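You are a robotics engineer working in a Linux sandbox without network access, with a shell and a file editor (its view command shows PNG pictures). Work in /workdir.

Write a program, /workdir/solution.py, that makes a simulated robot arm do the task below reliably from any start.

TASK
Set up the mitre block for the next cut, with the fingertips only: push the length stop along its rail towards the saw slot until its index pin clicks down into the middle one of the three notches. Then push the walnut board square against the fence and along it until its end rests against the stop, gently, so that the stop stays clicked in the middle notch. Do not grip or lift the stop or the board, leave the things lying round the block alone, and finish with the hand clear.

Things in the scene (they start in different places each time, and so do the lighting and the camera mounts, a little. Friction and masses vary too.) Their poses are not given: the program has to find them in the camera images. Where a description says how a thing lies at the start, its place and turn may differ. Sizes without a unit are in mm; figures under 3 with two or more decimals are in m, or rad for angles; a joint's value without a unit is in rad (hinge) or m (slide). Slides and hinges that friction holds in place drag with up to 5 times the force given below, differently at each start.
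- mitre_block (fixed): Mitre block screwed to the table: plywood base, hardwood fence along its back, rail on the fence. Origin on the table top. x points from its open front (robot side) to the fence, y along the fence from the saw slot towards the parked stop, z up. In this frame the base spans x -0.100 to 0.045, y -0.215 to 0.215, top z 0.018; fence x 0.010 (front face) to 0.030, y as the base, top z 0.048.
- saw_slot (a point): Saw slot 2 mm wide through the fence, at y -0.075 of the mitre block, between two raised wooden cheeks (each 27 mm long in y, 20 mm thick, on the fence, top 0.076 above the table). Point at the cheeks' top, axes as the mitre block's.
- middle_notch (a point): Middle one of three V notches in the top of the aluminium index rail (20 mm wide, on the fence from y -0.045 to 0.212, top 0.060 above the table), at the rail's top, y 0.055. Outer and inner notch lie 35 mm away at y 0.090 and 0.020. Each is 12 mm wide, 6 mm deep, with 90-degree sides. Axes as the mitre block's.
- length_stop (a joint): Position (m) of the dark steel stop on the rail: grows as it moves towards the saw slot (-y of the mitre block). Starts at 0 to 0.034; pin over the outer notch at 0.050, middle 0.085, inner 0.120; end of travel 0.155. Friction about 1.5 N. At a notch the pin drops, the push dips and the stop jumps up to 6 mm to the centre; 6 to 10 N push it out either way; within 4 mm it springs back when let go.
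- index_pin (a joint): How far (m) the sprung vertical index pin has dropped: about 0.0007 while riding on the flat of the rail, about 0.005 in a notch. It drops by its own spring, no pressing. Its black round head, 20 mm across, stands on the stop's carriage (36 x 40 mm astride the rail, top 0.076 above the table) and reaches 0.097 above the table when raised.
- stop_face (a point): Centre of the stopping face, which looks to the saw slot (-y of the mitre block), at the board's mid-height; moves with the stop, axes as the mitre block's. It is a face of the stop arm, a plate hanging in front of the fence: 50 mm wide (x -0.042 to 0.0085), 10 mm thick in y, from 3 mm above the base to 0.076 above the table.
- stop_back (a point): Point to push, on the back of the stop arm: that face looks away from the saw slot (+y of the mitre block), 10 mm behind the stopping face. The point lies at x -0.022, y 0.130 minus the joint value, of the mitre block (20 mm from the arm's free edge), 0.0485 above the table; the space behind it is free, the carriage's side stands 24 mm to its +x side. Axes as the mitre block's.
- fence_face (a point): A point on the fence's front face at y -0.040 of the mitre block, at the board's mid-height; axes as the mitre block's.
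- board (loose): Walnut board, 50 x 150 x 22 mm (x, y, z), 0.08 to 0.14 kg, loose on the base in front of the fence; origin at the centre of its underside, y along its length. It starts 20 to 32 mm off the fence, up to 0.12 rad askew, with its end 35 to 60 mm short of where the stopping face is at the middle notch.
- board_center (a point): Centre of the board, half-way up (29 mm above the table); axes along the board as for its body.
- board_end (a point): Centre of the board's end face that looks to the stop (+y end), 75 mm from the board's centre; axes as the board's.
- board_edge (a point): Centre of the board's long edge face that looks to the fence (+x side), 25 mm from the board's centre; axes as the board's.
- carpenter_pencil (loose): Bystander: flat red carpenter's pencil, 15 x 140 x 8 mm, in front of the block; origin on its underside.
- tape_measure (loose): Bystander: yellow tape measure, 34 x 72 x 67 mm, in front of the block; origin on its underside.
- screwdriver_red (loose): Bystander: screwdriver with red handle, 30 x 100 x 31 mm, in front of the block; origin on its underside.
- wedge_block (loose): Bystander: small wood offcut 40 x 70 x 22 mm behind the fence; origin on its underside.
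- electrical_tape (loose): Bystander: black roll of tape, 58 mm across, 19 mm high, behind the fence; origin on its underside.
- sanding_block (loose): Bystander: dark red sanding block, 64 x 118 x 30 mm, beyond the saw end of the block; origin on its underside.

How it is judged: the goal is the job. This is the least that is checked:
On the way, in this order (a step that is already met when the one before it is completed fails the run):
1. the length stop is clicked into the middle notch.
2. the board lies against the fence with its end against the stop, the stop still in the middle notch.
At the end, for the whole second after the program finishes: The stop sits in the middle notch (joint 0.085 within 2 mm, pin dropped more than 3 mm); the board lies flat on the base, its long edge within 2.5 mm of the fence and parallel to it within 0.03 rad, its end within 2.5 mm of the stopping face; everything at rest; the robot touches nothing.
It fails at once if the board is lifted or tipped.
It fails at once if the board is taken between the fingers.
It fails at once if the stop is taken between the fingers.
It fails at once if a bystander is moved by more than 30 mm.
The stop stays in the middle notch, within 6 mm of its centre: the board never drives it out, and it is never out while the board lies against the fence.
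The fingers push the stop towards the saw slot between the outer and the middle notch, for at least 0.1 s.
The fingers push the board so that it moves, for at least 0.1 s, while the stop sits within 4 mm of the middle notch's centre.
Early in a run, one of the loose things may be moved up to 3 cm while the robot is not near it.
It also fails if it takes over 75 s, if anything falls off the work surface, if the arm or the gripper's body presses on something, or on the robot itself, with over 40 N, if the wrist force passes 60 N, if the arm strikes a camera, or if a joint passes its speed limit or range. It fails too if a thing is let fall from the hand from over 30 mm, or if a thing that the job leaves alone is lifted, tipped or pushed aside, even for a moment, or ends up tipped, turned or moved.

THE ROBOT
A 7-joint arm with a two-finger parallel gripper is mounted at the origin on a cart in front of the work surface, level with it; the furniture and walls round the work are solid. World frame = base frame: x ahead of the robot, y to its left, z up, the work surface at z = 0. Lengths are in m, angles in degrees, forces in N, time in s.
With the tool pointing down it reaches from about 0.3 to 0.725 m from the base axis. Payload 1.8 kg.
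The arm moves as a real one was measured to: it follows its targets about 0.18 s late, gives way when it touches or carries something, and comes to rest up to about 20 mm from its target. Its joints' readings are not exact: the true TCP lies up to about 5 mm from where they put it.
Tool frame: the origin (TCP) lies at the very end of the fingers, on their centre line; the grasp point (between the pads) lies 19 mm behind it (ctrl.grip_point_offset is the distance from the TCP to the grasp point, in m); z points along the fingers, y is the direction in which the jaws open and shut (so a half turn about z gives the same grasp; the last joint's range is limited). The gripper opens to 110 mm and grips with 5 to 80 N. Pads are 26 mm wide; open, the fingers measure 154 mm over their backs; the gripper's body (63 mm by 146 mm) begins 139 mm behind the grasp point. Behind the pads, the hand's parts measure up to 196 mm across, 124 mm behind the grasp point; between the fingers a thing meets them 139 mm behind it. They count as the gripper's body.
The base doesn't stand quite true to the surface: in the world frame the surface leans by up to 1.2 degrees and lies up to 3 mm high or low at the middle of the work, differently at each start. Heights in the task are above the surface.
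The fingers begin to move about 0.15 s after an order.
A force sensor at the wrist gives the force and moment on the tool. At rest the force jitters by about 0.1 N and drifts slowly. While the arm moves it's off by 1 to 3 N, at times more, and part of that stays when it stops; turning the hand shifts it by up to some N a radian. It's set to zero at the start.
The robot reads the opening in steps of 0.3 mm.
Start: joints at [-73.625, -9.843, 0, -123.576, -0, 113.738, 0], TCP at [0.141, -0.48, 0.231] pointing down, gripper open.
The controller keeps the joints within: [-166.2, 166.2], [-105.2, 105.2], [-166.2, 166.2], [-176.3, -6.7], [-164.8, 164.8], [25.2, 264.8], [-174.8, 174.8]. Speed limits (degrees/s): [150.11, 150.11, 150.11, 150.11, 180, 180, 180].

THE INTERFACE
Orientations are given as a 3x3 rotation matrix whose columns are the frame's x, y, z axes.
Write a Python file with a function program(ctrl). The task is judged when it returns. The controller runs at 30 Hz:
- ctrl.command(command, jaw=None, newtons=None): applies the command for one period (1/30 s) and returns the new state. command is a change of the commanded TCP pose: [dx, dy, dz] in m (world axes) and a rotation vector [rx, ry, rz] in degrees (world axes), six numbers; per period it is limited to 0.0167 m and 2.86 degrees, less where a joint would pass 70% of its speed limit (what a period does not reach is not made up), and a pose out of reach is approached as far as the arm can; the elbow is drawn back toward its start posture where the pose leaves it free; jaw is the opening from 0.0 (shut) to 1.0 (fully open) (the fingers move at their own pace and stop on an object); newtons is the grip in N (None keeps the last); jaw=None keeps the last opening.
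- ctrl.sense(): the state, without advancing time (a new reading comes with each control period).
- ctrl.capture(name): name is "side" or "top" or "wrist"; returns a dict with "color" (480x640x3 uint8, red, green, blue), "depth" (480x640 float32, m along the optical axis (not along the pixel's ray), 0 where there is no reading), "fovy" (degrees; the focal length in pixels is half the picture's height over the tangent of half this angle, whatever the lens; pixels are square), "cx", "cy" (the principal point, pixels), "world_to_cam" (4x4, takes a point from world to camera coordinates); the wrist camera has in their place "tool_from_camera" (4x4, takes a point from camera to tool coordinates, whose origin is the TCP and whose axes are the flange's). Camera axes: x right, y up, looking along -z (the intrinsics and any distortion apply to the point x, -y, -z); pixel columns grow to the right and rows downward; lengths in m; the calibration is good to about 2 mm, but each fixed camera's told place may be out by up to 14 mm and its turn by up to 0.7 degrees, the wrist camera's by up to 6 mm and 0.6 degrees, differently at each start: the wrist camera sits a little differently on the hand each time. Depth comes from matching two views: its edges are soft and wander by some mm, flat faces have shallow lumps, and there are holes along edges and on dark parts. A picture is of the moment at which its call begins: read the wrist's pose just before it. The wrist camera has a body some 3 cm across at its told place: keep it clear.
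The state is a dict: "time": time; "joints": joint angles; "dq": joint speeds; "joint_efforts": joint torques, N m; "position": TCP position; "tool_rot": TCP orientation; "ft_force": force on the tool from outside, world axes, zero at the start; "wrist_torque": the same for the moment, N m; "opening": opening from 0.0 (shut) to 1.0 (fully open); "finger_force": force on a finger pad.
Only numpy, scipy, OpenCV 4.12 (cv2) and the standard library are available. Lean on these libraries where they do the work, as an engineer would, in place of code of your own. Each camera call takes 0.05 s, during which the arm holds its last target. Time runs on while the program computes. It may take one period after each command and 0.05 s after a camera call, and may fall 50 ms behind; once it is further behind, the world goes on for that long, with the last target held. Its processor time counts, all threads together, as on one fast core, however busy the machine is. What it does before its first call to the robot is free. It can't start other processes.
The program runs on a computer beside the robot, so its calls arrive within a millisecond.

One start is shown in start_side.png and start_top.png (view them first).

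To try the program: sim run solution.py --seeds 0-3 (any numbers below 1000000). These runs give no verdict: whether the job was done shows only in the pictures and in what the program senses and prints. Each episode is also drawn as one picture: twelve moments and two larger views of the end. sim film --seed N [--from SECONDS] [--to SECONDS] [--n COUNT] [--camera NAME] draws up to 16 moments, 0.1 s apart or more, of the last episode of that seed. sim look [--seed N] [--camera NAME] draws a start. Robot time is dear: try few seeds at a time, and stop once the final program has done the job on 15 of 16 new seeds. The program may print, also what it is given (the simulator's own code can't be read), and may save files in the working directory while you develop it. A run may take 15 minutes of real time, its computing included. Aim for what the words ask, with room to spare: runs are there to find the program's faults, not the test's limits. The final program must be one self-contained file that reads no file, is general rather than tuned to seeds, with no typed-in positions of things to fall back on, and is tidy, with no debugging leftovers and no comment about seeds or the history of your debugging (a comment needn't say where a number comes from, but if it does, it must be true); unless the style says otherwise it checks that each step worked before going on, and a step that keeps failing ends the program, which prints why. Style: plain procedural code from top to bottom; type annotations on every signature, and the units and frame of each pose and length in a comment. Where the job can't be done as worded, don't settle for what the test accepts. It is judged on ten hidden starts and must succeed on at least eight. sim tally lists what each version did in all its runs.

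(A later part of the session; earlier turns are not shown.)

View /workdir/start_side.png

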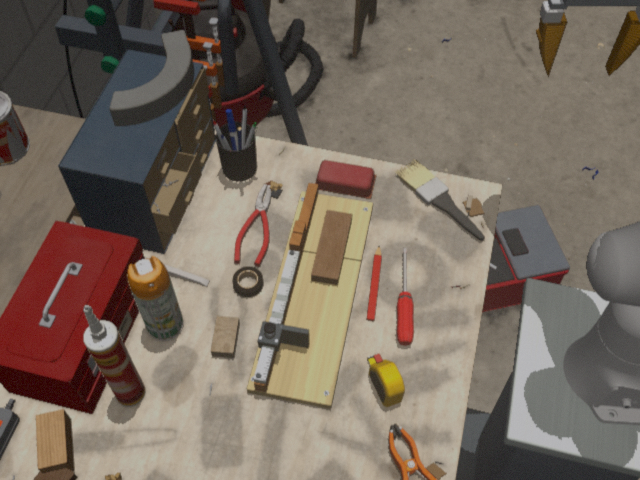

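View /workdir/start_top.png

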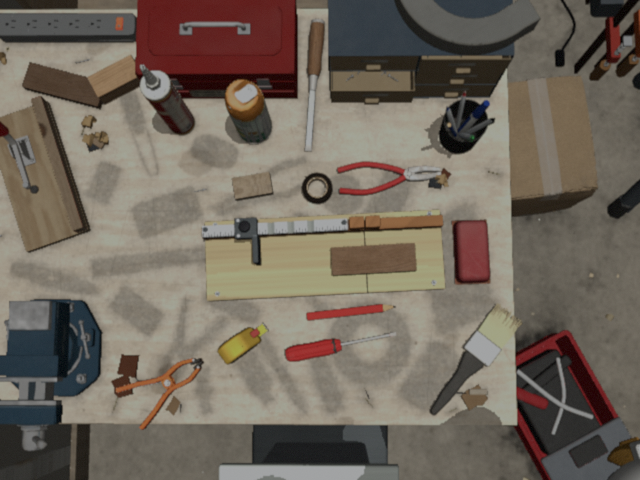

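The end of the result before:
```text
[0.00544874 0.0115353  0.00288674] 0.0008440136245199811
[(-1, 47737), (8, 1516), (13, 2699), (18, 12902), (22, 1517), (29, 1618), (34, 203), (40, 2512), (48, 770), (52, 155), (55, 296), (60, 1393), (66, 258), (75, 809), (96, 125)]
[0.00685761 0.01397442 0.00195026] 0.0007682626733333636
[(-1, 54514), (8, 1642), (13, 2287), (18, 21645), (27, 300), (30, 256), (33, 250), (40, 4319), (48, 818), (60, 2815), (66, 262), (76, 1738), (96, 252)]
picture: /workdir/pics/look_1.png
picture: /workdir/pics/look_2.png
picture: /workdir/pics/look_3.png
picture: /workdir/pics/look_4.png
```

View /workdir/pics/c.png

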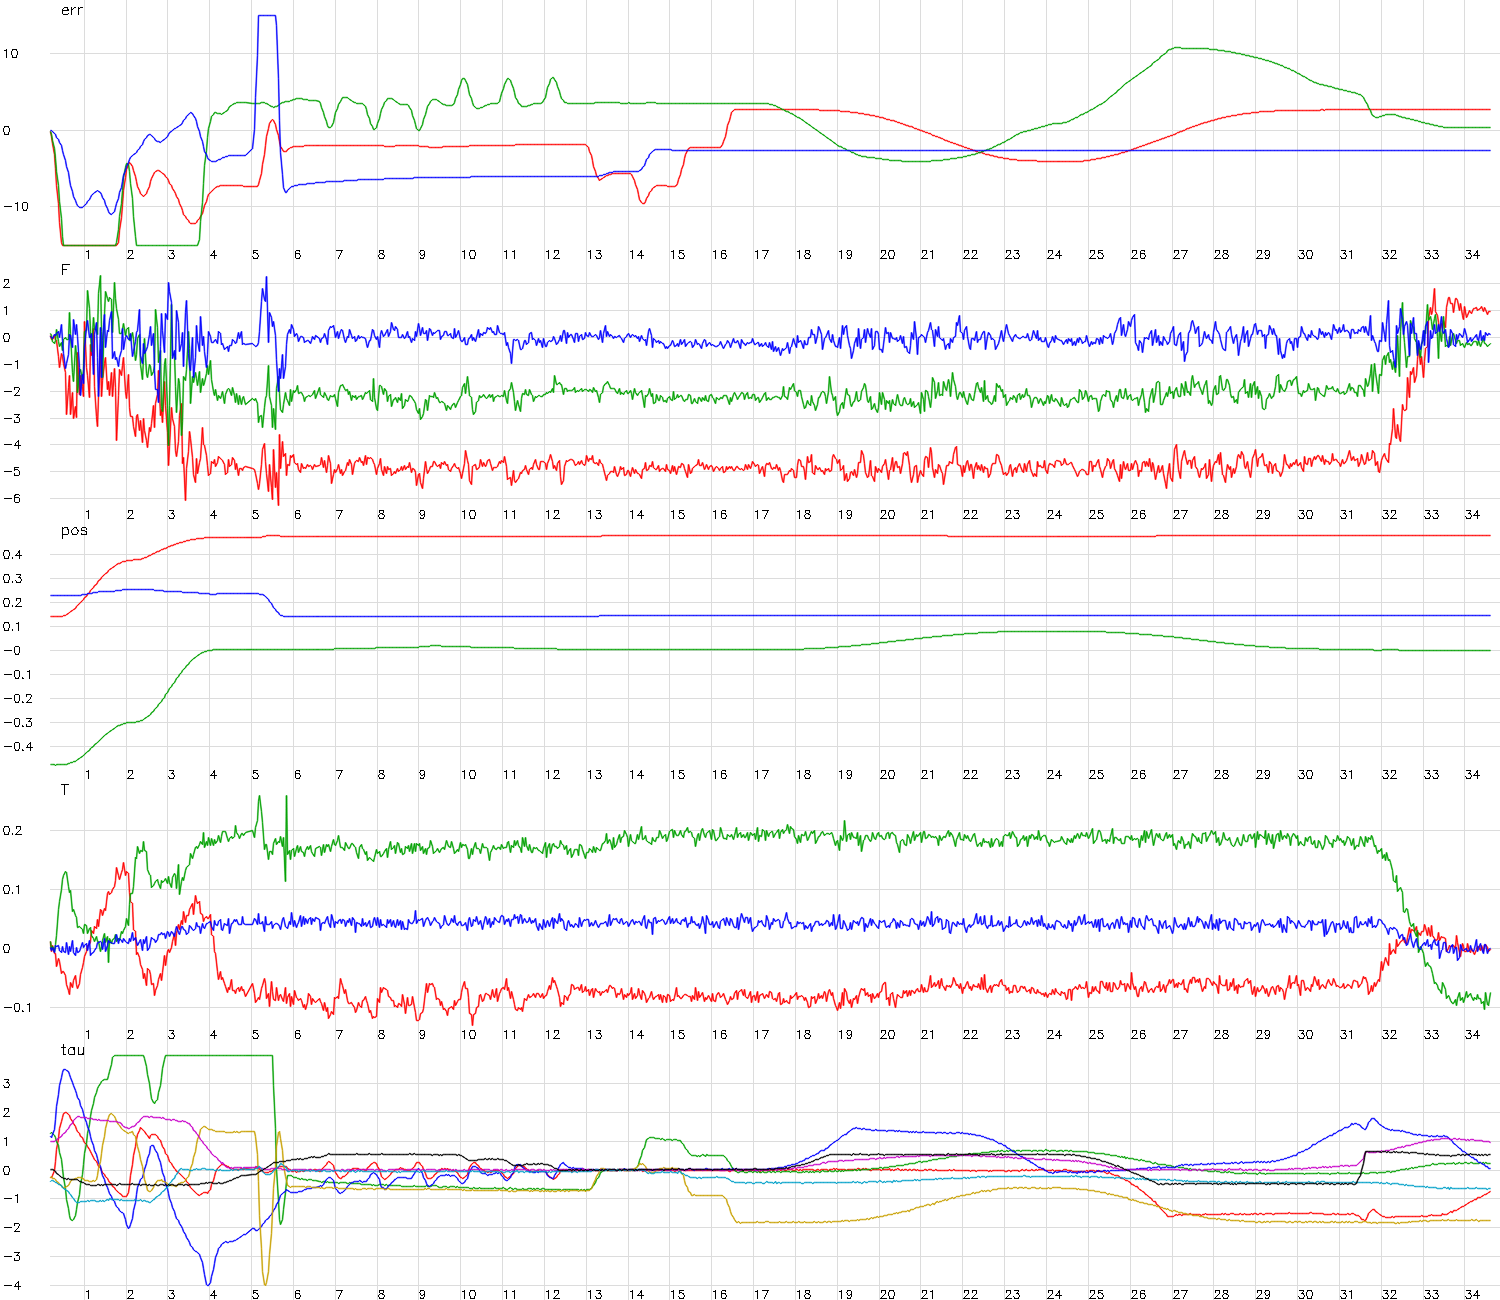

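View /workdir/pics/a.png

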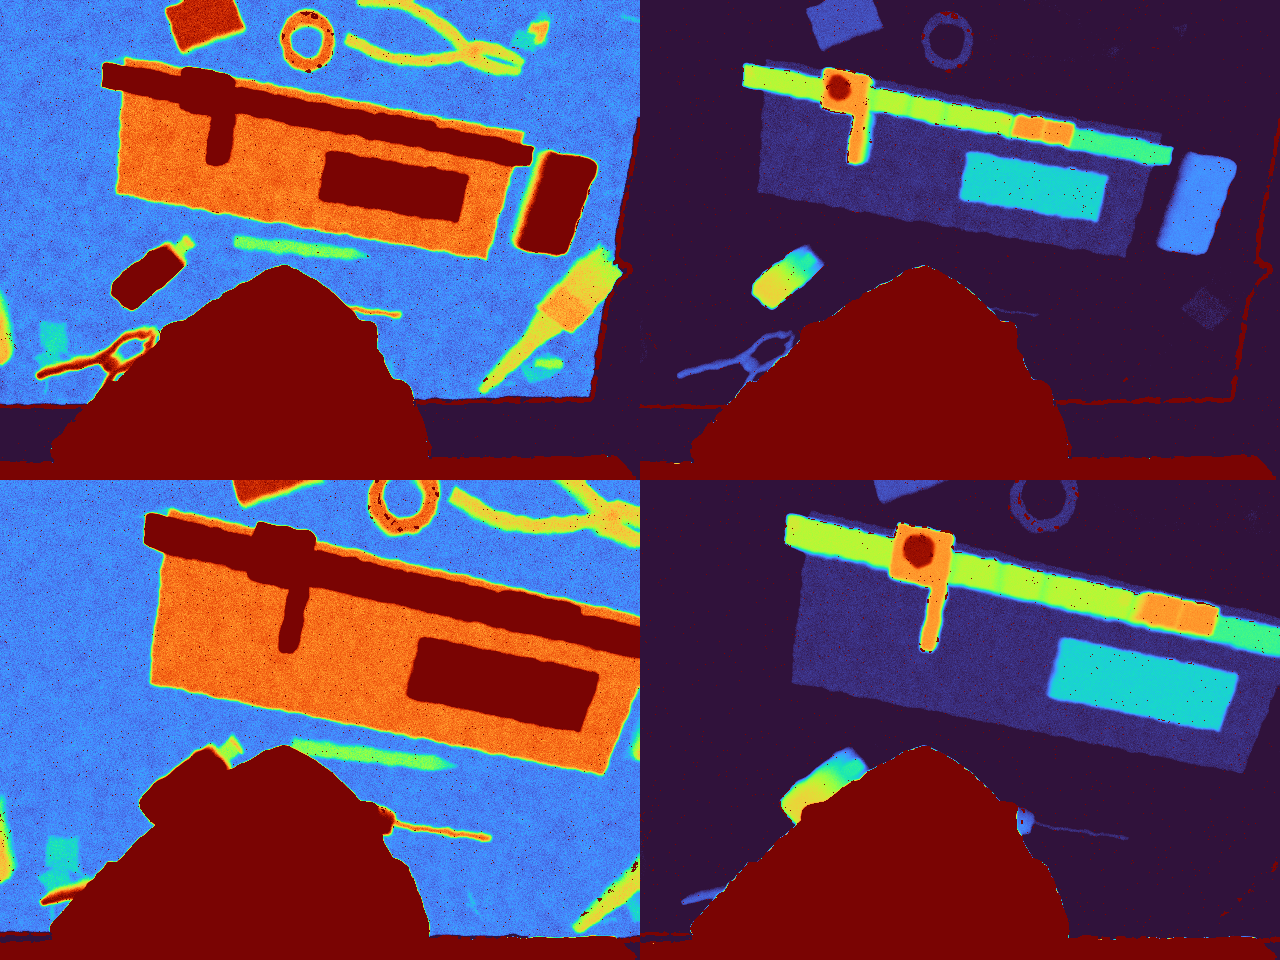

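```bash
cd /workdir; python3 -c "
import cv2,numpy as np
i=[cv2.imread('pics/look_%d.png'%k) for k in (1,2,3,4)];print(i[0].shape)
cv2.imwrite('pics/a.png',np.vstack([np.hstack(i[:2]),np.hstack(i[2:])]))"
```

View /workdir/pics/a.png

```text
(480, 640, 3)
```

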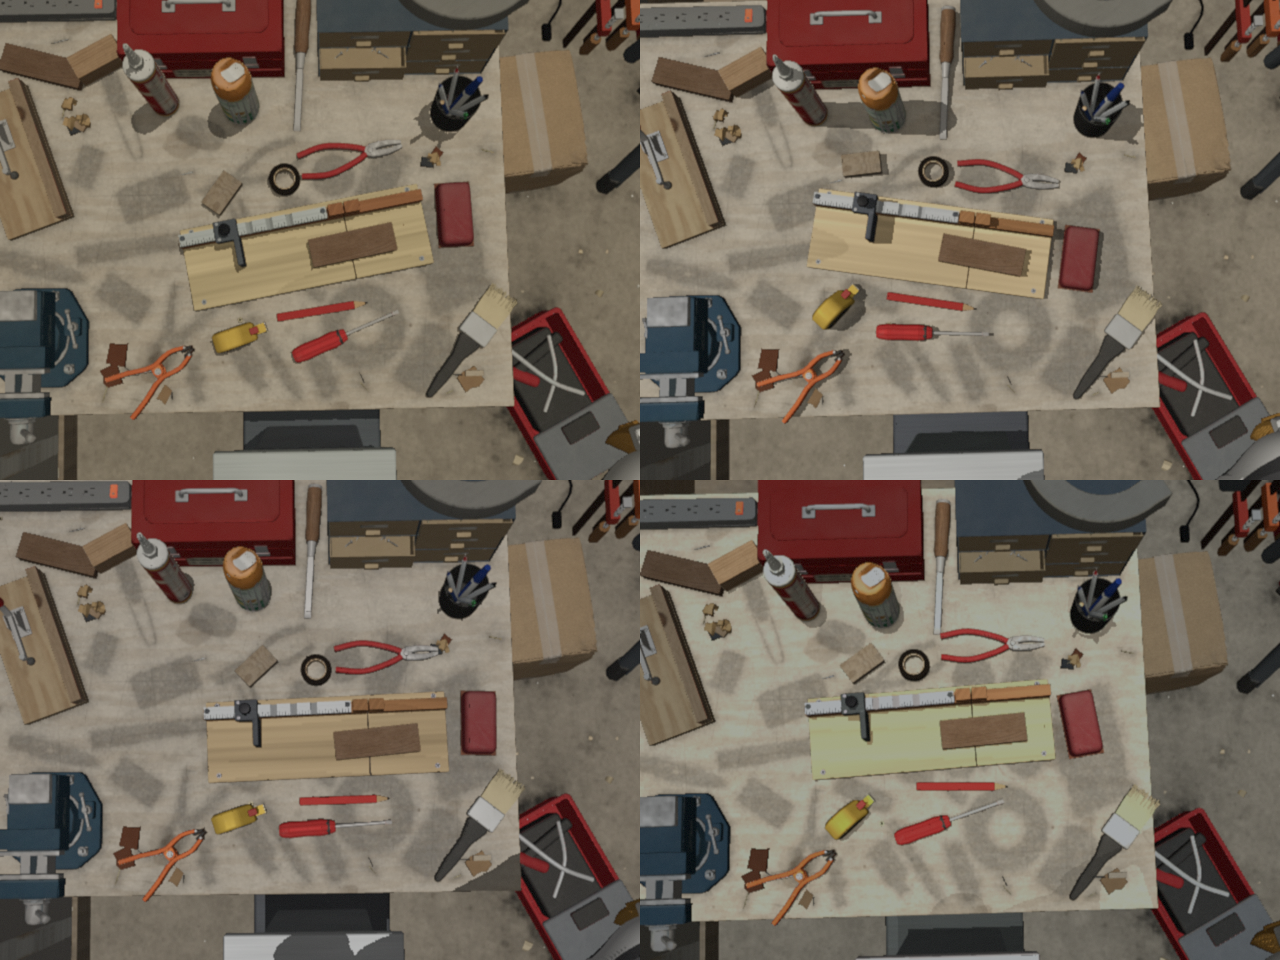

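```bash
cd /workdir; cat > dev/v4.py <<'E'
import pickle,glob,numpy as np,cv2
np.set_printoptions(precision=1,suppress=True,linewidth=150)
o=pickle.load(open(glob.glob('data/p1_*')[0],'rb'))
def cloud(c):
    d=c['depth'];f=240/np.tan(np.radians(c['fovy'])/2);v,u=np.mgrid[:480,:640]
    return np.stack([(u-c['cx'])/f*d,-(v-c['cy'])/f*d,-d,np.ones_like(d)],-1)
im=np.full((1000,1500,3),255,'u1')
for k,col in(('w0',(0,0,255)),('w1',(255,0,0))):
    c=o[k][1]; P=(cloud(c)@c['tool_from_camera'].T)[...,:3]*1000
    m=(c['depth']>0)&(P[...,2]<10)&(P[...,2]>-125)
    Q=P[m]
    for q in Q:
        cv2.circle(im,(int(600+q[1]*6),int(880+q[2]*7)),1,col,-1)
        if k=='w0' and abs(q[1])<57: cv2.circle(im,(int(1350+q[0]*6),int(880+q[2]*7)),1,col,-1)
for z in range(-120,11,10): cv2.line(im,(0,880+z*7),(1500,880+z*7),(200,200,200))
for y in range(-90,91,10): cv2.line(im,(600+y*6,0),(600+y*6,1000),(200,200,200) if y else (0,0,0))
for y in range(-20,21,10): cv2.line(im,(1350+y*6,0),(1350+y*6,1000),(200,200,200) if y else (0,0,0))
cv2.imwrite('pics/a.png',im)
# silhouette of the colour image on the plane x = face
c=o['w1'][1];T=c['tool_from_camera'];f=240/np.tan(np.radians(c['fovy'])/2)
def ortho(c,axis,val):
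    b,a=np.mgrid[-130:20:.2,-70:70:.2]/1000
    X=np.stack([np.full_like(a,val),a,b] if axis==0 else [a,np.full_like(a,val),b],-1)
    C=(X-T[:3,3])@T[:3,:3]
    im=cv2.remap(c['color'][...,::-1].copy(),(c['cx']+f*C[...,0]/-C[...,2]).astype('f4'),(c['cy']-f*C[...,1]/-C[...,2]).astype('f4'),cv2.INTER_CUBIC)
    im=cv2.convertScaleAbs(im,alpha=1.8)
    im[::50]=255;im[:,::50]=255
    return im
cv2.imwrite('pics/b.png',np.hstack([ortho(c,0,0.0088),ortho(o['w0'][1],1,-0.054)]))
E
python3 dev/v4.py
```

View /workdir/pics/a.png

View /workdir/pics/b.png

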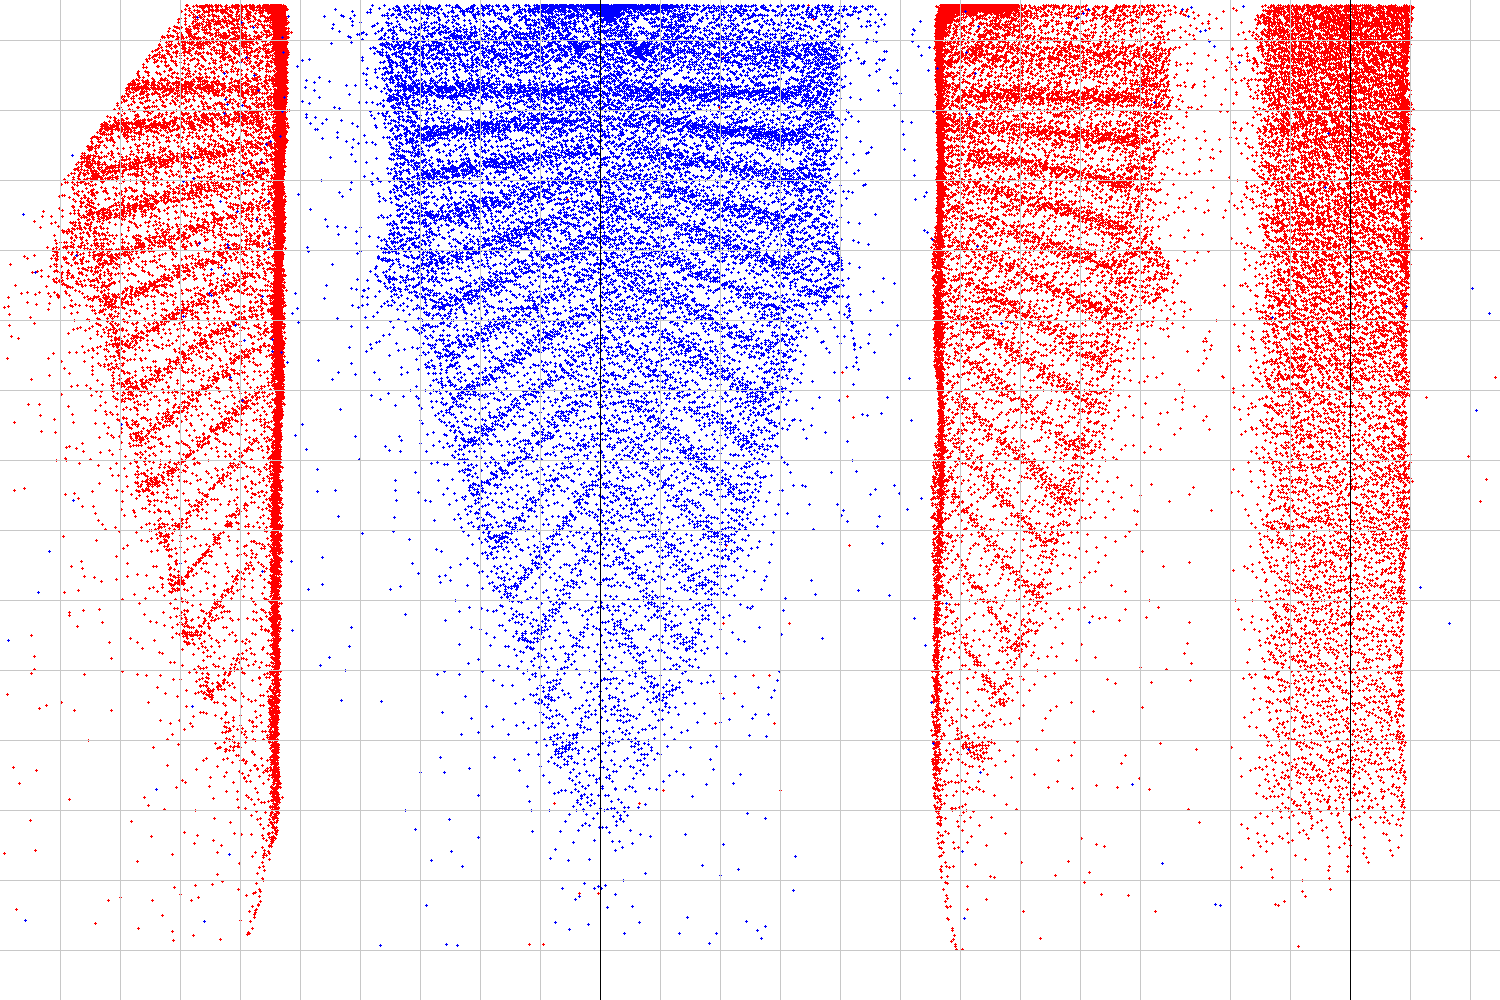

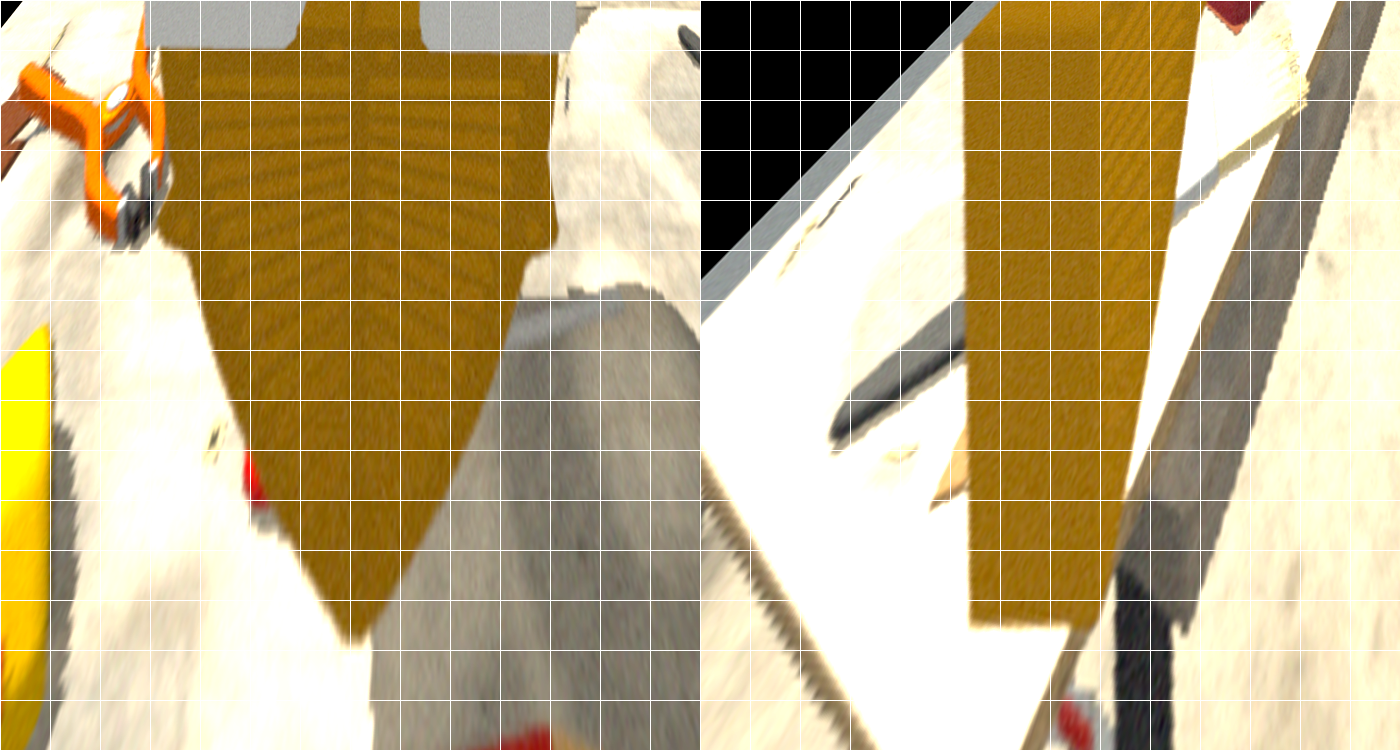

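```bash
cd /workdir; cat > dev/perc.py <<'E'
"""Set up the mitre block: click the stop into the middle notch, then lay the board against fence and stop.

Lengths are in m, angles in rad, forces in N and times in s unless a comment says otherwise.
A pose is a 4x4 matrix; `a_from_b` takes points from frame b to frame a. The block frame has its origin
on the table top, x towards the fence, y along the fence towards the parked stop and z up.
"""
from typing import Any, Callable

import cv2
import numpy as np
from scipy.optimize import least_squares
from scipy.spatial.transform import Rotation

# Shapes, m, block frame. A rectangle is (x min, x max, y min, y max); a top is a height above the table.
BASE, BASE_TOP = (-0.100, 0.045, -0.215, 0.215), 0.018
FENCE, FENCE_TOP = (0.010, 0.030, -0.215, 0.215), 0.048
RAIL, RAIL_TOP = (0.010, 0.030, -0.045, 0.212), 0.060
CHEEKS, CHEEKS_TOP = (0.010, 0.030, -0.103, -0.047), 0.076
STOP_ARM, STOP_TOP = (-0.042, 0.0085, 0.120, 0.130), 0.076  # at joint value 0
PIN_X, PIN_Y, PIN_TOP = 0.020, 0.140, 0.097  # at joint value 0, pin raised
MIDDLE_NOTCH = 0.085  # the stop's joint value, m
BOARD, BOARD_TOP = (-0.025, 0.025, -0.075, 0.075), 0.040  # the rectangle is in the board's frame

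# The shut fingers as the wrist camera sees them, m, tool frame.
FINGER_SIDE_X = 0.0120  # ribbed flat side that faces the camera
FINGER_ROOT_Z = -0.1215  # level ledge at the fingers' root


class StepFailed(Exception):
    """A step cannot be completed; the message says why."""


# ---------------------------------------------------------------- geometry

def planar_pose(x: float, y: float, yaw: float) -> np.ndarray:
    """Pose moved by x, y (m) and turned by yaw (rad) about z, in the parent frame."""
    pose = np.eye(4)
    pose[:3, :3] = Rotation.from_euler("z", yaw).as_matrix()
    pose[:2, 3] = x, y
    return pose


def transform(a_from_b: np.ndarray, points: np.ndarray) -> np.ndarray:
    """Points (..., 3; m) taken from frame b to frame a."""
    return points @ a_from_b[:3, :3].T + a_from_b[:3, 3]


def rectangle_distance(points: np.ndarray, rectangle: tuple) -> np.ndarray:
    """How far (m) points lie outside the rectangle's nearest side, negative inside; all in one frame."""
    x, y = points[..., 0], points[..., 1]
    return np.maximum(np.maximum(rectangle[0] - x, x - rectangle[1]), np.maximum(rectangle[2] - y, y - rectangle[3]))


# ---------------------------------------------------------------- perception

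def camera_points(shot: dict) -> np.ndarray:
    """The point (m, camera frame) seen by each pixel, NaN where there is no reading."""
    depth = cv2.medianBlur(shot["depth"], 3)
    depth[depth <= 0] = np.nan
    rows, columns = np.indices(depth.shape)
    focal = depth.shape[0] / 2 / np.tan(np.radians(shot["fovy"]) / 2)
    return np.dstack([(columns - shot["cx"]) * depth / focal, (shot["cy"] - rows) * depth / focal, -depth])


def calibrate_wrist_camera(shot: dict) -> np.ndarray:
    """tool_from_camera (m), shifted so that the shut fingers are seen where they really are."""
    tool_from_camera = np.array(shot["tool_from_camera"])
    x, y, z = transform(tool_from_camera, camera_points(shot)).reshape(-1, 3).T
    ledge = (abs(x) < 0.004) & (abs(y) < 0.006) & (abs(z - FINGER_ROOT_Z) < 0.012)
    side = (abs(x - FINGER_SIDE_X) < 0.010) & (abs(y) < 0.040) & (abs(z + 0.035) < 0.020)
    if min(ledge.sum(), side.sum()) < 100:
        raise StepFailed("the wrist camera does not see the shut fingers")
    side_x = np.median(x[side])
    middle_y = np.percentile(y[side & (abs(x - side_x) < 0.002)], [5, 10, 90, 95]).mean()
    tool_from_camera[:3, 3] -= side_x - FINGER_SIDE_X, middle_y, np.median(z[ledge]) - FINGER_ROOT_Z
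    return tool_from_camera


def find_table(points: np.ndarray) -> np.ndarray:
    """world_from_table (m) for the largest plane near z = 0 among the pixels' points (m, world frame)."""
    near = points[::6, ::6].reshape(-1, 3)
    near = near[abs(near[:, 2]) < 0.05]
    if len(near) < 500:
        raise StepFailed("the table is not in view")
    design, heights = np.c_[near[:, :2], np.ones(len(near))], near[:, 2]
    triples = np.random.default_rng(0).integers(len(near), size=(150, 3))
    planes = (np.linalg.pinv(design[triples]) @ heights[triples, None])[..., 0]
    plane = planes[np.argmax((abs(planes @ design.T - heights) < 0.002).sum(axis=1))]
    for _ in range(3):
        on_plane = abs(design @ plane - heights) < 0.0025
        plane = np.linalg.lstsq(design[on_plane], heights[on_plane], rcond=None)[0]
    world_from_table = np.eye(4)
    world_from_table[:3, :3] = Rotation.align_vectors([[-plane[0], -plane[1], 1.0]], [[0.0, 0.0, 1.0]])[0].as_matrix()
    world_from_table[2, 3] = plane[2]
    return world_from_table


def search_block(points: np.ndarray) -> np.ndarray:
    """Rough world_from_block (m), by matching the block's height map to the pixels' points (m, world frame)."""
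    cell, cells, half = 0.004, 300, 65  # the map's cell (m), the map's side and half the template's side (cells)
    corner = np.array([0.0, -cell * cells / 2])  # of the map, m, table frame
    world_from_table = find_table(points)
    seen = transform(np.linalg.inv(world_from_table), points[::2, ::2]).reshape(-1, 3)
    seen = seen[abs(seen[:, 2] - 0.05) < 0.07]
    edges = [start + cell * (np.arange(cells + 1) - 0.5) for start in corner]
    counts = np.histogram2d(seen[:, 0], seen[:, 1], edges)[0]
    sums = np.histogram2d(seen[:, 0], seen[:, 1], edges, weights=np.clip(seen[:, 2], 0.0, RAIL_TOP))[0]
    heights = (cv2.blur(sums, (2, 2), anchor=(0, 0)) / np.maximum(cv2.blur(counts, (2, 2), anchor=(0, 0)), 0.25)).astype(np.float32)
    grid = np.dstack([*(np.indices((2 * half + 1,) * 2) - half) * cell, np.zeros((2 * half + 1,) * 2)])
    best_score, table_from_block = 0.0, np.eye(4)
    for yaw in np.radians(np.arange(-40, 41, 2)):
        local = transform(planar_pose(0.0, 0.0, -yaw), grid)
        template = np.zeros(grid.shape[:2], np.float32)
        for rectangle, top in ((BASE, BASE_TOP), (FENCE, FENCE_TOP), (RAIL, RAIL_TOP), (CHEEKS, RAIL_TOP)):
            template[rectangle_distance(local, rectangle) < 0] = top
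        mask = (rectangle_distance(local, BASE) < 0.02).astype(np.float32)
        scores = np.nan_to_num(cv2.matchTemplate(heights, template, cv2.TM_SQDIFF, mask=mask))
        error, _, (column, row), _ = cv2.minMaxLoc(scores)
        score = 1.0 - error / np.sum(template ** 2)
        if score > best_score:
            best_score, table_from_block = score, planar_pose(*(corner + cell * np.array([row + half, column + half])), yaw)
    print('score',best_score)
    if best_score < 0.5:
        raise StepFailed("the mitre block was not found")
    return world_from_table @ table_from_block


def outline(points: np.ndarray, eye: np.ndarray, bottom: float, top: float) -> np.ndarray:
    """Where the pixels' points step from height bottom to top, seen from the eye (all m, block frame).

    Each of the n edge points comes in two versions (2, n, 3): where the depth crosses half height, which is
    right for a wall in view, and where that ray passes the top, which is right for a hidden wall.
    The inner of the two is always the right one.
    """
    level = (bottom + top) / 2
    found = []
    for a, b in ((points[1:], points[:-1]), (points[:, 1:], points[:, :-1])):
        crosses = (a[..., 2] - level) * (b[..., 2] - level) < 0
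        a, b = a[crosses], b[crosses]
        found.append(a + (b - a) * (level - a[:, 2:]) / (b[:, 2:] - a[:, 2:]))
    halfway = np.concatenate(found)
    return np.stack([halfway, eye + (halfway - eye) * (top - eye[2]) / (level - eye[2])])


def fit_outlines(name: str, shapes: list, pose_of: Callable, guess: list, least_points: int) -> np.ndarray:
    """Parameters whose pose_of(parameters) (m, block frame) lays each (rectangle, outline) pair together."""
    def misfit(parameters: np.ndarray, pairs: list) -> list:
        inverse = np.linalg.inv(pose_of(parameters))
        return [rectangle_distance(transform(inverse, edge), rectangle).min(axis=0) for rectangle, edge in pairs]

    parameters = np.array(guess, float)
    for reach in (0.010, 0.003):  # m
        near = [(rectangle, edge[:, abs(off) < reach]) for (rectangle, edge), off in zip(shapes, misfit(parameters, shapes))]
        if sum(edge.shape[1] for _, edge in near) < least_points:
            raise StepFailed(f"too little of the {name}'s outline is in view")
        r = least_squares(lambda p: 1000 * np.concatenate(misfit(p, near)), parameters, loss="soft_l1", ftol=1e-5)
        parameters=r.x
    print(name,len(r.fun),np.median(r.fun).round(2),r.fun.std().round(2))
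    return parameters


def refine_block(points: np.ndarray, eye: np.ndarray, guess: np.ndarray) -> np.ndarray:
    """world_from_block (m) from the pixels' points, the camera's place (m, world frame) and a guess of it."""
    world_from_table = find_table(points)
    rough = np.linalg.inv(world_from_table) @ guess
    levelled = world_from_table @ planar_pose(rough[0, 3], rough[1, 3], np.arctan2(rough[1, 0], rough[0, 0]))
    points, eye = transform(np.linalg.inv(levelled), points), transform(np.linalg.inv(levelled), eye)
    shapes = [(BASE, outline(points, eye, 0.0, BASE_TOP)), (RAIL, outline(points, eye, BASE_TOP, RAIL_TOP))]
    return levelled @ planar_pose(*fit_outlines("block", shapes, lambda p: planar_pose(*p), [0, 0, 0], 800))


def find_stop(points: np.ndarray, eye: np.ndarray) -> tuple[float, float]:
    """The stop's joint value and the pin's drop (m) from the pixels' points and the camera's place (m, block frame)."""
    head = points[(abs(points[..., 0] - PIN_X) < 0.012) & (abs(points[..., 2] - PIN_TOP + 0.003) < 0.007)
                  & (rectangle_distance(points, RAIL) < 0.002)]
    if len(head) < 40:
        raise StepFailed("the index pin was not found")
    shapes = [(STOP_ARM, outline(points, eye, BASE_TOP, STOP_TOP))]
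    joint = fit_outlines("stop", shapes, lambda p: planar_pose(0.0, -p[0], 0.0), [PIN_Y - np.median(head[:, 1])], 40)[0]
    from_pin = np.hypot(points[..., 0] - PIN_X, points[..., 1] - PIN_Y + joint)
    crown = points[(from_pin < 0.007) & (points[..., 2] > STOP_TOP), 2]
    carriage = points[(abs(from_pin - 0.015) < 0.002) & (abs(points[..., 2] - STOP_TOP) < 0.004), 2]
    print('pin',PIN_Y - np.median(head[:, 1]),np.median(crown),np.median(carriage),len(crown),len(carriage))
    return joint, PIN_TOP - STOP_TOP - (np.median(crown) - np.median(carriage))


def find_board(points: np.ndarray, eye: np.ndarray) -> np.ndarray:
    """The board's x, y (m) and yaw (rad) from the pixels' points and the camera's place (m), all in the block frame."""
    level = (abs(points[..., 2] - BOARD_TOP) < 0.003) & (points[..., 0] < FENCE[0]) & (rectangle_distance(points, BASE) < 0.01)
    level = cv2.morphologyEx(level.astype(np.uint8), cv2.MORPH_OPEN, np.ones((5, 5), np.uint8))
    count, labels, stats, _ = cv2.connectedComponentsWithStats(level)
    if count < 2:
        raise StepFailed("the board was not found lying on the base")
    face = points[labels == 1 + np.argmax(stats[1:, cv2.CC_STAT_AREA])]
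    (x, y), _, degrees = cv2.minAreaRect(face[:, :2].astype(np.float32))
    shapes = [(BOARD, outline(points, eye, BASE_TOP, BOARD_TOP))]
    return fit_outlines("board", shapes, lambda p: planar_pose(*p), [x, y, np.radians((degrees + 45) % 90 - 45)], 200)
E
cat > dev/t1.py <<'E'
import pickle,glob,time
from perc import *
np.set_printoptions(precision=4,suppress=True,linewidth=150)
o=pickle.load(open(glob.glob('data/p1_*')[0],'rb'))
def pp(B): print('block',B[:3,3],Rotation.from_matrix(B[:3,:3]).as_euler('xyz',degrees=True))
t=time.time();c=o['top'];pp(search_block(transform(np.linalg.inv(c['world_to_cam']),camera_points(c))));print(time.time()-t)
ims=[]
for k in ['w1','w2','w3','w4']:
    print('--',k)
    s,c=o[k];H=calibrate_wrist_camera(c);print((H-c['tool_from_camera'])[:3,3])
    T=np.eye(4);T[:3,:3]=s['tool_rot'];T[:3,3]=s['position'];C=T@H
    P=transform(C,camera_points(c))
    if k=='w1': B=search_block(P);pp(B)
    t=time.time()
    B=refine_block(P,C[:3,3],B);pp(B)
    Bi=np.linalg.inv(B);Q=transform(Bi,P);eye=transform(Bi,C[:3,3])
    if k=='w4': print(find_board(Q,eye)); break
    q=find_stop(Q,eye);b=find_board(Q,eye);print(q,b,time.time()-t)
    im=cv2.resize(c['color'][...,::-1],None,fx=3,fy=3,interpolation=cv2.INTER_CUBIC);f=240/np.tan(np.radians(c['fovy'])/2)
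    for r,z,M in[(BASE,BASE_TOP,np.eye(4)),(RAIL,RAIL_TOP,np.eye(4)),(CHEEKS,.076,np.eye(4)),(STOP_ARM,.076,planar_pose(0,-q[0],0)),(BOARD,.04,planar_pose(*b))]:
        X=transform(np.linalg.inv(C)@B@M,np.array([[r[0],r[2],z],[r[1],r[2],z],[r[1],r[3],z],[r[0],r[3],z]]))
        uv=np.c_[c['cx']+f*X[:,0]/-X[:,2],c['cy']-f*X[:,1]/-X[:,2]]*3+1
        cv2.polylines(im,[(uv*16).astype('i4')],True,(0,255,0),1,cv2.LINE_AA,4)
    ims.append(im[50:900])
cv2.imwrite('pics/a.png',np.vstack(ims[:2]))
E
python3 dev/t1.py
```

View /workdir/pics/a.png

```text
score 0.801036
block [ 0.568  -0.016   0.0083] [  0.594    0.3109 -11.9984]
0.35948777198791504
-- w1
[ 0.0034 -0.0013  0.0041]
score 0.7841674
block [ 0.564  -0.016   0.0017] [  0.7078  -0.1699 -12.001 ]
block 1765 -0.21 0.91
block [ 0.5646 -0.0169  0.0017] [  0.705   -0.1814 -11.0667]
stop 138 0.25 0.63
pin 0.02829435162263276 0.09673590615362264 0.07601305523629076 211 379
board 444 -0.09 0.63
(np.float64(0.02727052967827828), np.float64(0.00027714908266812666)) [-0.0356 -0.0841  0.0146] 0.11142492294311523
-- w2
[ 0.0035 -0.0014  0.0041]
block 2291 -0.29 0.81
block [ 0.5642 -0.0159  0.0016] [  0.7606  -0.1665 -10.9883]
stop 182 -0.09 0.85
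pin 0.028644510252690034 0.09690453779819228 0.07613535057301696 436 652
board 570 -0.01 0.5
(np.float64(0.027841350604146137), np.float64(0.00023081277482468743)) [-0.036  -0.0845  0.0147] 0.09250783920288086
-- w3
[ 0.0035 -0.0011  0.0041]
block 2107 -0.33 0.66
block [ 0.5649 -0.0151  0.0015] [  0.8564  -0.2319 -10.944 ]
stop 170 0.26 0.6
pin 0.02825489341525489 0.09696130710402756 0.07626095701654612 413 782
board 568 -0.05 0.49
(np.float64(0.028193944742185558), np.float64(0.00029964991251855977)) [-0.036  -0.0845  0.0063] 0.08277559280395508
-- w4
[ 0.0034 -0.0012  0.0041]
block 996 0.08 0.93
block [ 0.5649 -0.0257  0.0026] [  0.5585  -0.9001 -11.142 ]
board 596 -0.06 0.48
[-0.0361 -0.0764  0.0109]
```

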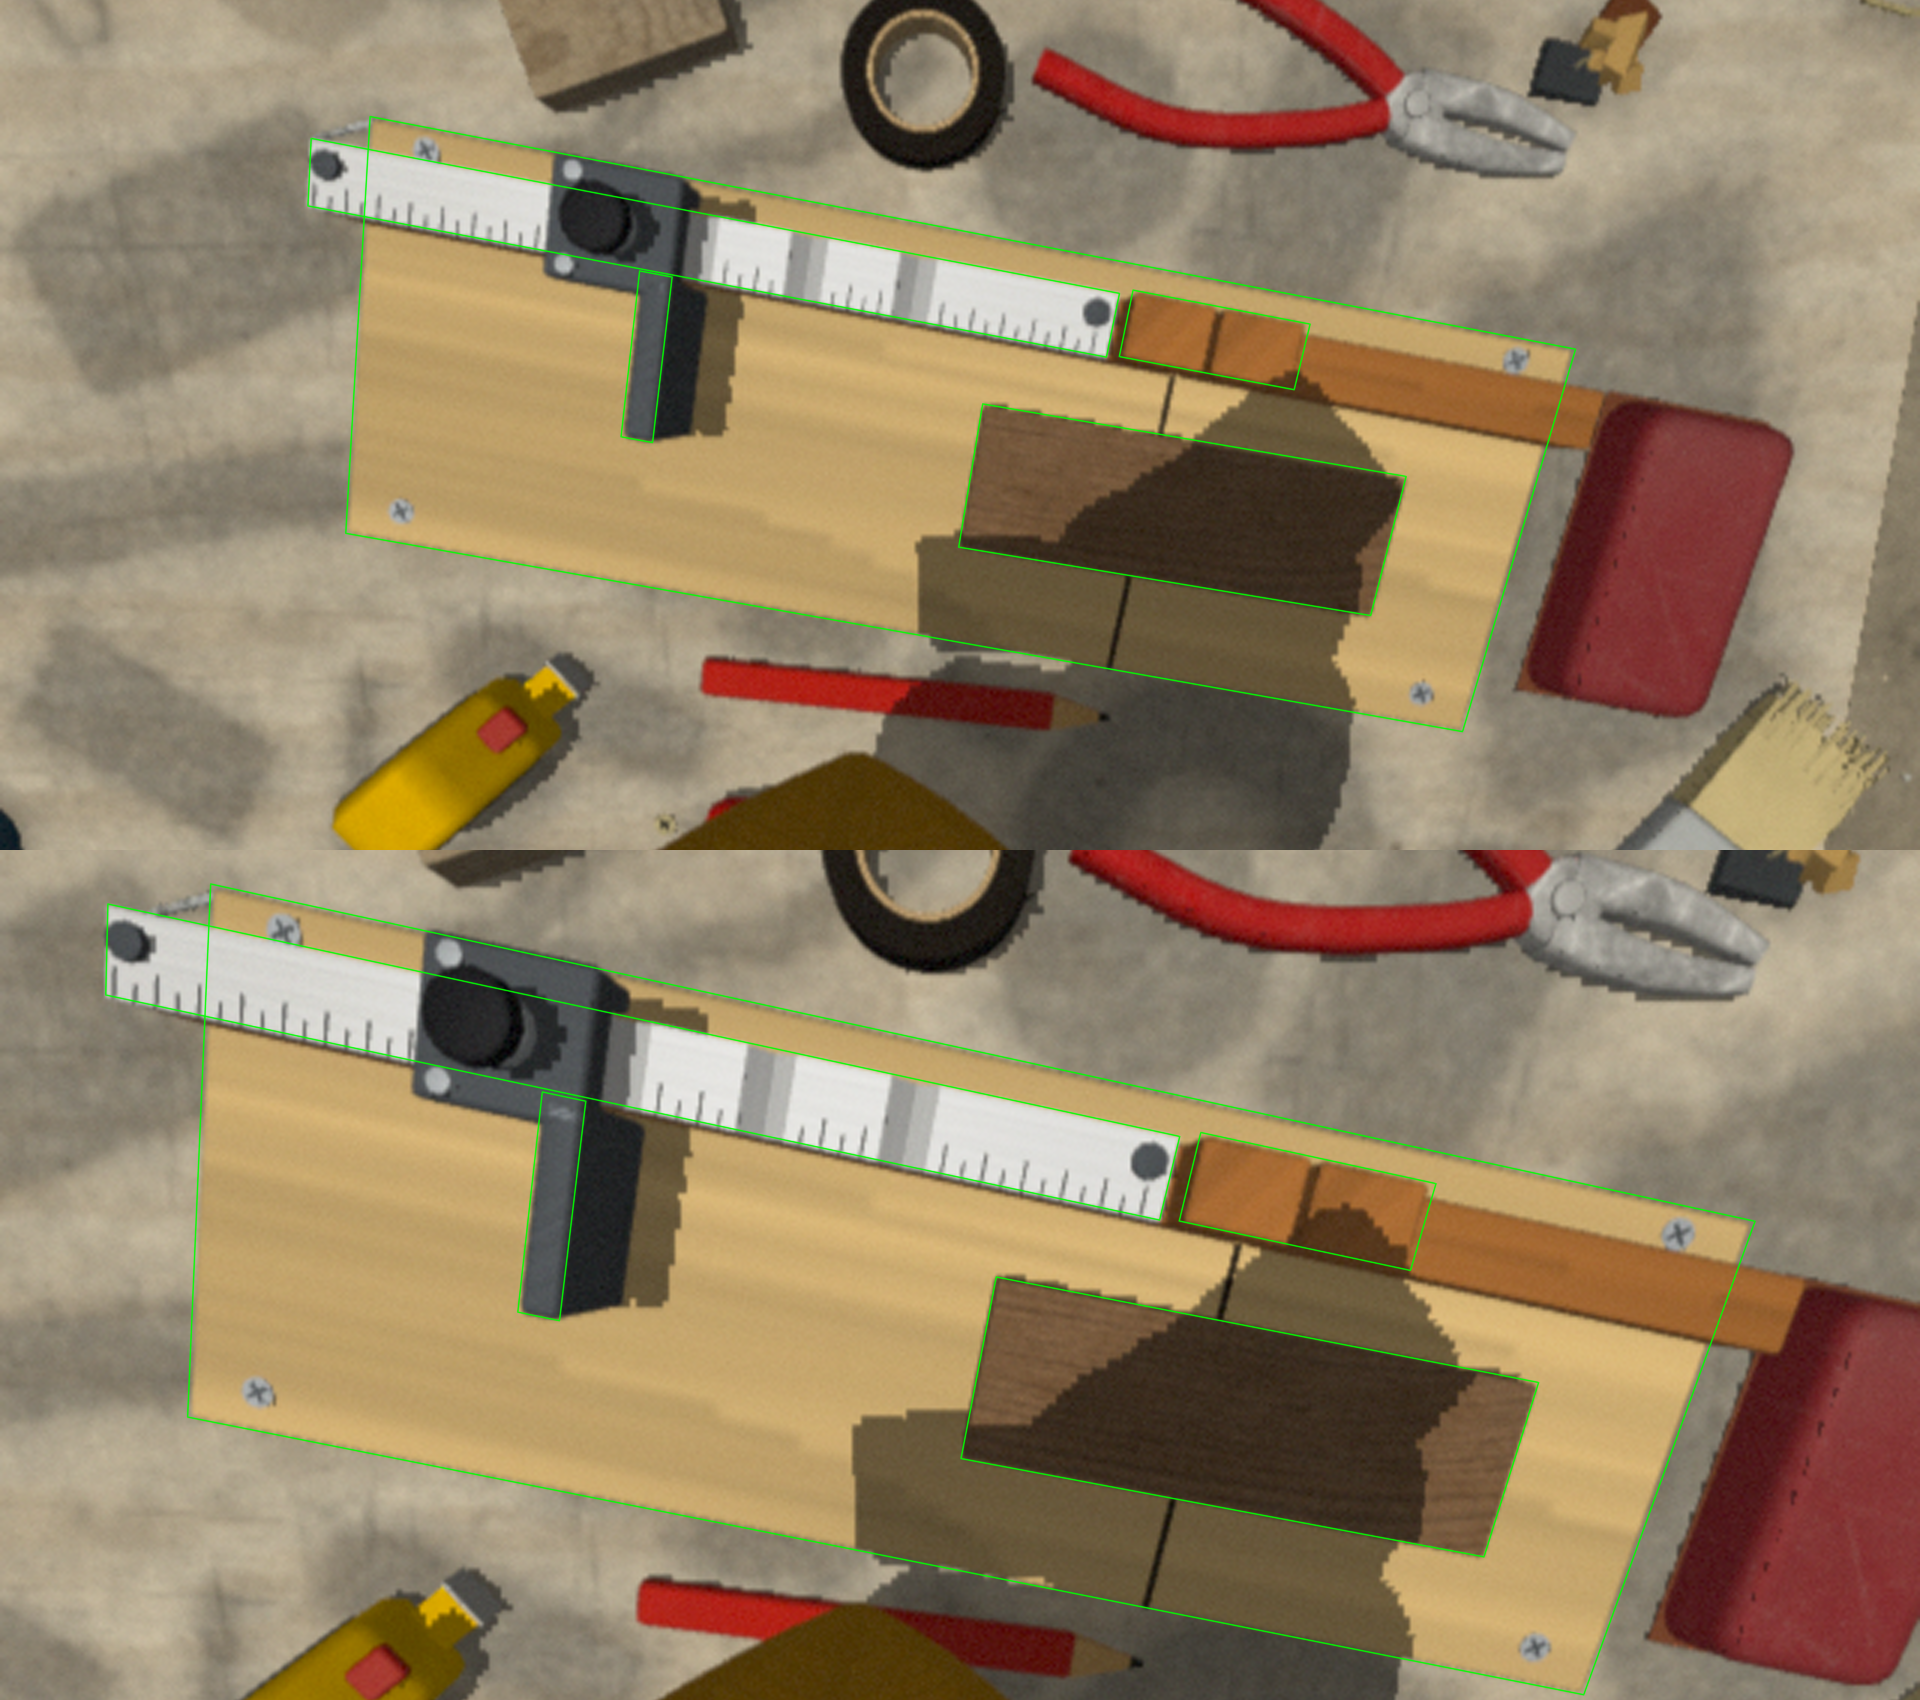

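```bash
cd /workdir; cat > dev/t2.py <<'E'
import pickle,glob
from perc import *
o=pickle.load(open(glob.glob('data/p1_*')[0],'rb'))
c=o['top'];P=transform(np.linalg.inv(c['world_to_cam']),camera_points(c)).reshape(-1,3)
print('     '+' '.join('%4d'%(y*100+.5*np.sign(y)) for y in np.arange(.48,-.45,-.04)))
for x in np.arange(.86,.2,-.02):
    r=[]
    for y in np.arange(.48,-.45,-.04):
        m=(abs(P[:,0]-x)<.01)&(abs(P[:,1]-y)<.02); r.append('%4d'%(1000*P[m,2].max()) if m.any() and P[m,2].max()>.03 else '   .')
    print('%.2f'%x,' '.join(r))
E
python3 dev/t2.py
```

```text
       48   44   40   36   32   28   24   20   16   12    8    4    0   -4   -8  -12  -16  -20  -24  -28  -32  -36  -40  -44
0.86   36   38   59   60  114  155  151  152  148  148  151  150  134  223  225  222  264  267  265  265  265  264    .    .
0.84   38   36   60   62  122  187  180  149  146  147  148  148  133  224  227  223  220  266  266  265  264  261    .    .
0.82   59   38   59   58   84  194  215  140   98  151  152  145    .  219  219  222  217  219  261  263  219  166    .    .
0.80   62    .    .    .    .  209  268  220   79  190  184    .    .  125  127  127  128  117   66  102   72    .    .    .
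0.78   63    .   30    .    .  206  275  227   58  197  188    .    .    .  124  123    .    .  100  109  126   36    .    .
0.76   66    .   31    .    .   59  227  224   53  201  199    .    .    .    .    .    .    .  108  114  122   42    .    .
0.74   65    .   34    .    .    .    .    .    .  197  196    .    .    .    .    .    .    .  113   85  111    .    .    .
0.72   61   61    .    .    .    .    .    .    .    .    .    .    .    .    .    .    .    .   81  112   51    .    .    .
0.70   60   61    .    .    .    .    .    .    .   33   33    .    .    .    .    .    .    .    .    .    .    .    .    .
0.68   54   61    .    .    .    .    .    .    .   36   34    .    .    .    .    .    .    .    .    .    .    .    .    .
0.66   48   64    .    .    .    .    .    .    .   34    .    .    .    .    .    .    .    .    .    .    .    .    .    .
0.64   36   64   58    .    .    .    .   65   69   79   62    .    .    .    .    .    .    .    .    .    .    .    .    .
0.62   33   63   61    .    .    .    .   69   73   98  104   53   36    .    .    .    .    .    .    .    .    .    .    .
0.60   33   59   60    .    .    .    .    .   47   98  104   71   69   61   46    .    .    .    .    .    .    .    .    .
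0.58   35   52   60    .    .    .    .   30   32   44   82   62   66   67   81   79   42   34    .    .    .    .    .    .
0.56   34   36    .    .    .    .    .   32   31   47   79   31    .   53   80   84   60   54   44    .    .    .    .    .
0.54    .    .    .    .    .    .    .   33    .   39   71   30   37   51   50   45   50   54   48   36   31    .    .    .
0.52    .    .    .    .    .    .    .   31    .   30   30   33   46   50   49   50   48    .   30   36   34    .    .    .
0.50    .    .    .    .    .    .    .    .    .   30   32   34   44   49   48   50   50   30   31   35   32    .    .    .
0.48    .    .    .    .    .    .    .    .    .    .    .   32   31   31   38   48   51    .   37   38   33    .    .    .
0.46   63   75    .    .    .    .    .    .   48    .    .    .    .    .    .    .   30    .   38   39    .    .    .    .
0.44  143  147  113    .    .    .    .   74   74    .    .    .    .    .    .   30   30    .   37   39    .    .    .    .
0.42  144  147  120    .    .    .   44   79   79    .    .    .    .    .    .    .    .    .    .    .    .    .    .    .
0.40  142  143  120    .    .    .   42   77   76    .   43   40    .    .    .    .    .    .    .    .    .    .    .    .
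0.38  131  132  126    .    .    .    .   51    .    .   44   43   39    .    .    .    .    .    .    .    .    .    .    .
0.36  160  165  168    .    .    .    .    .    .    .    .   32   32    .    .    .    .    .    .    .    .    .    .    .
0.34  174  172  171    .    .    .   30    .    .    .    .    .    .    .    .    .    .    .    .    .    .    .    .    .
0.32  175  173  171    .    .   35   37   31    .    .    .    .    .    .    .    .    .    .    .    .    .    .    .    .
0.30  139  150   35    .   33   39   41    .    .    .    .    .    .    .    .    .    .    .    .    .    .    .    .    .
0.28  173  173  173    .    .    .   35    .    .    .    .    .    .    .    .    .    .    .    .    .    .    .    .    .
0.26  173  172  175    .    .    .    .    .    .    .    .    .    .    .    .    .    .    .    .    .    .    .    .    .
0.24  163  166  162    .    .    .    .    .    .    .    .    .    .    .    .    .    .    .    .    .  592  591    .  332
0.22  115  176  180    .    .    .    .    .    .    .    .    .    .    .    .    .    .    .    .    .    .  555    .  345
```

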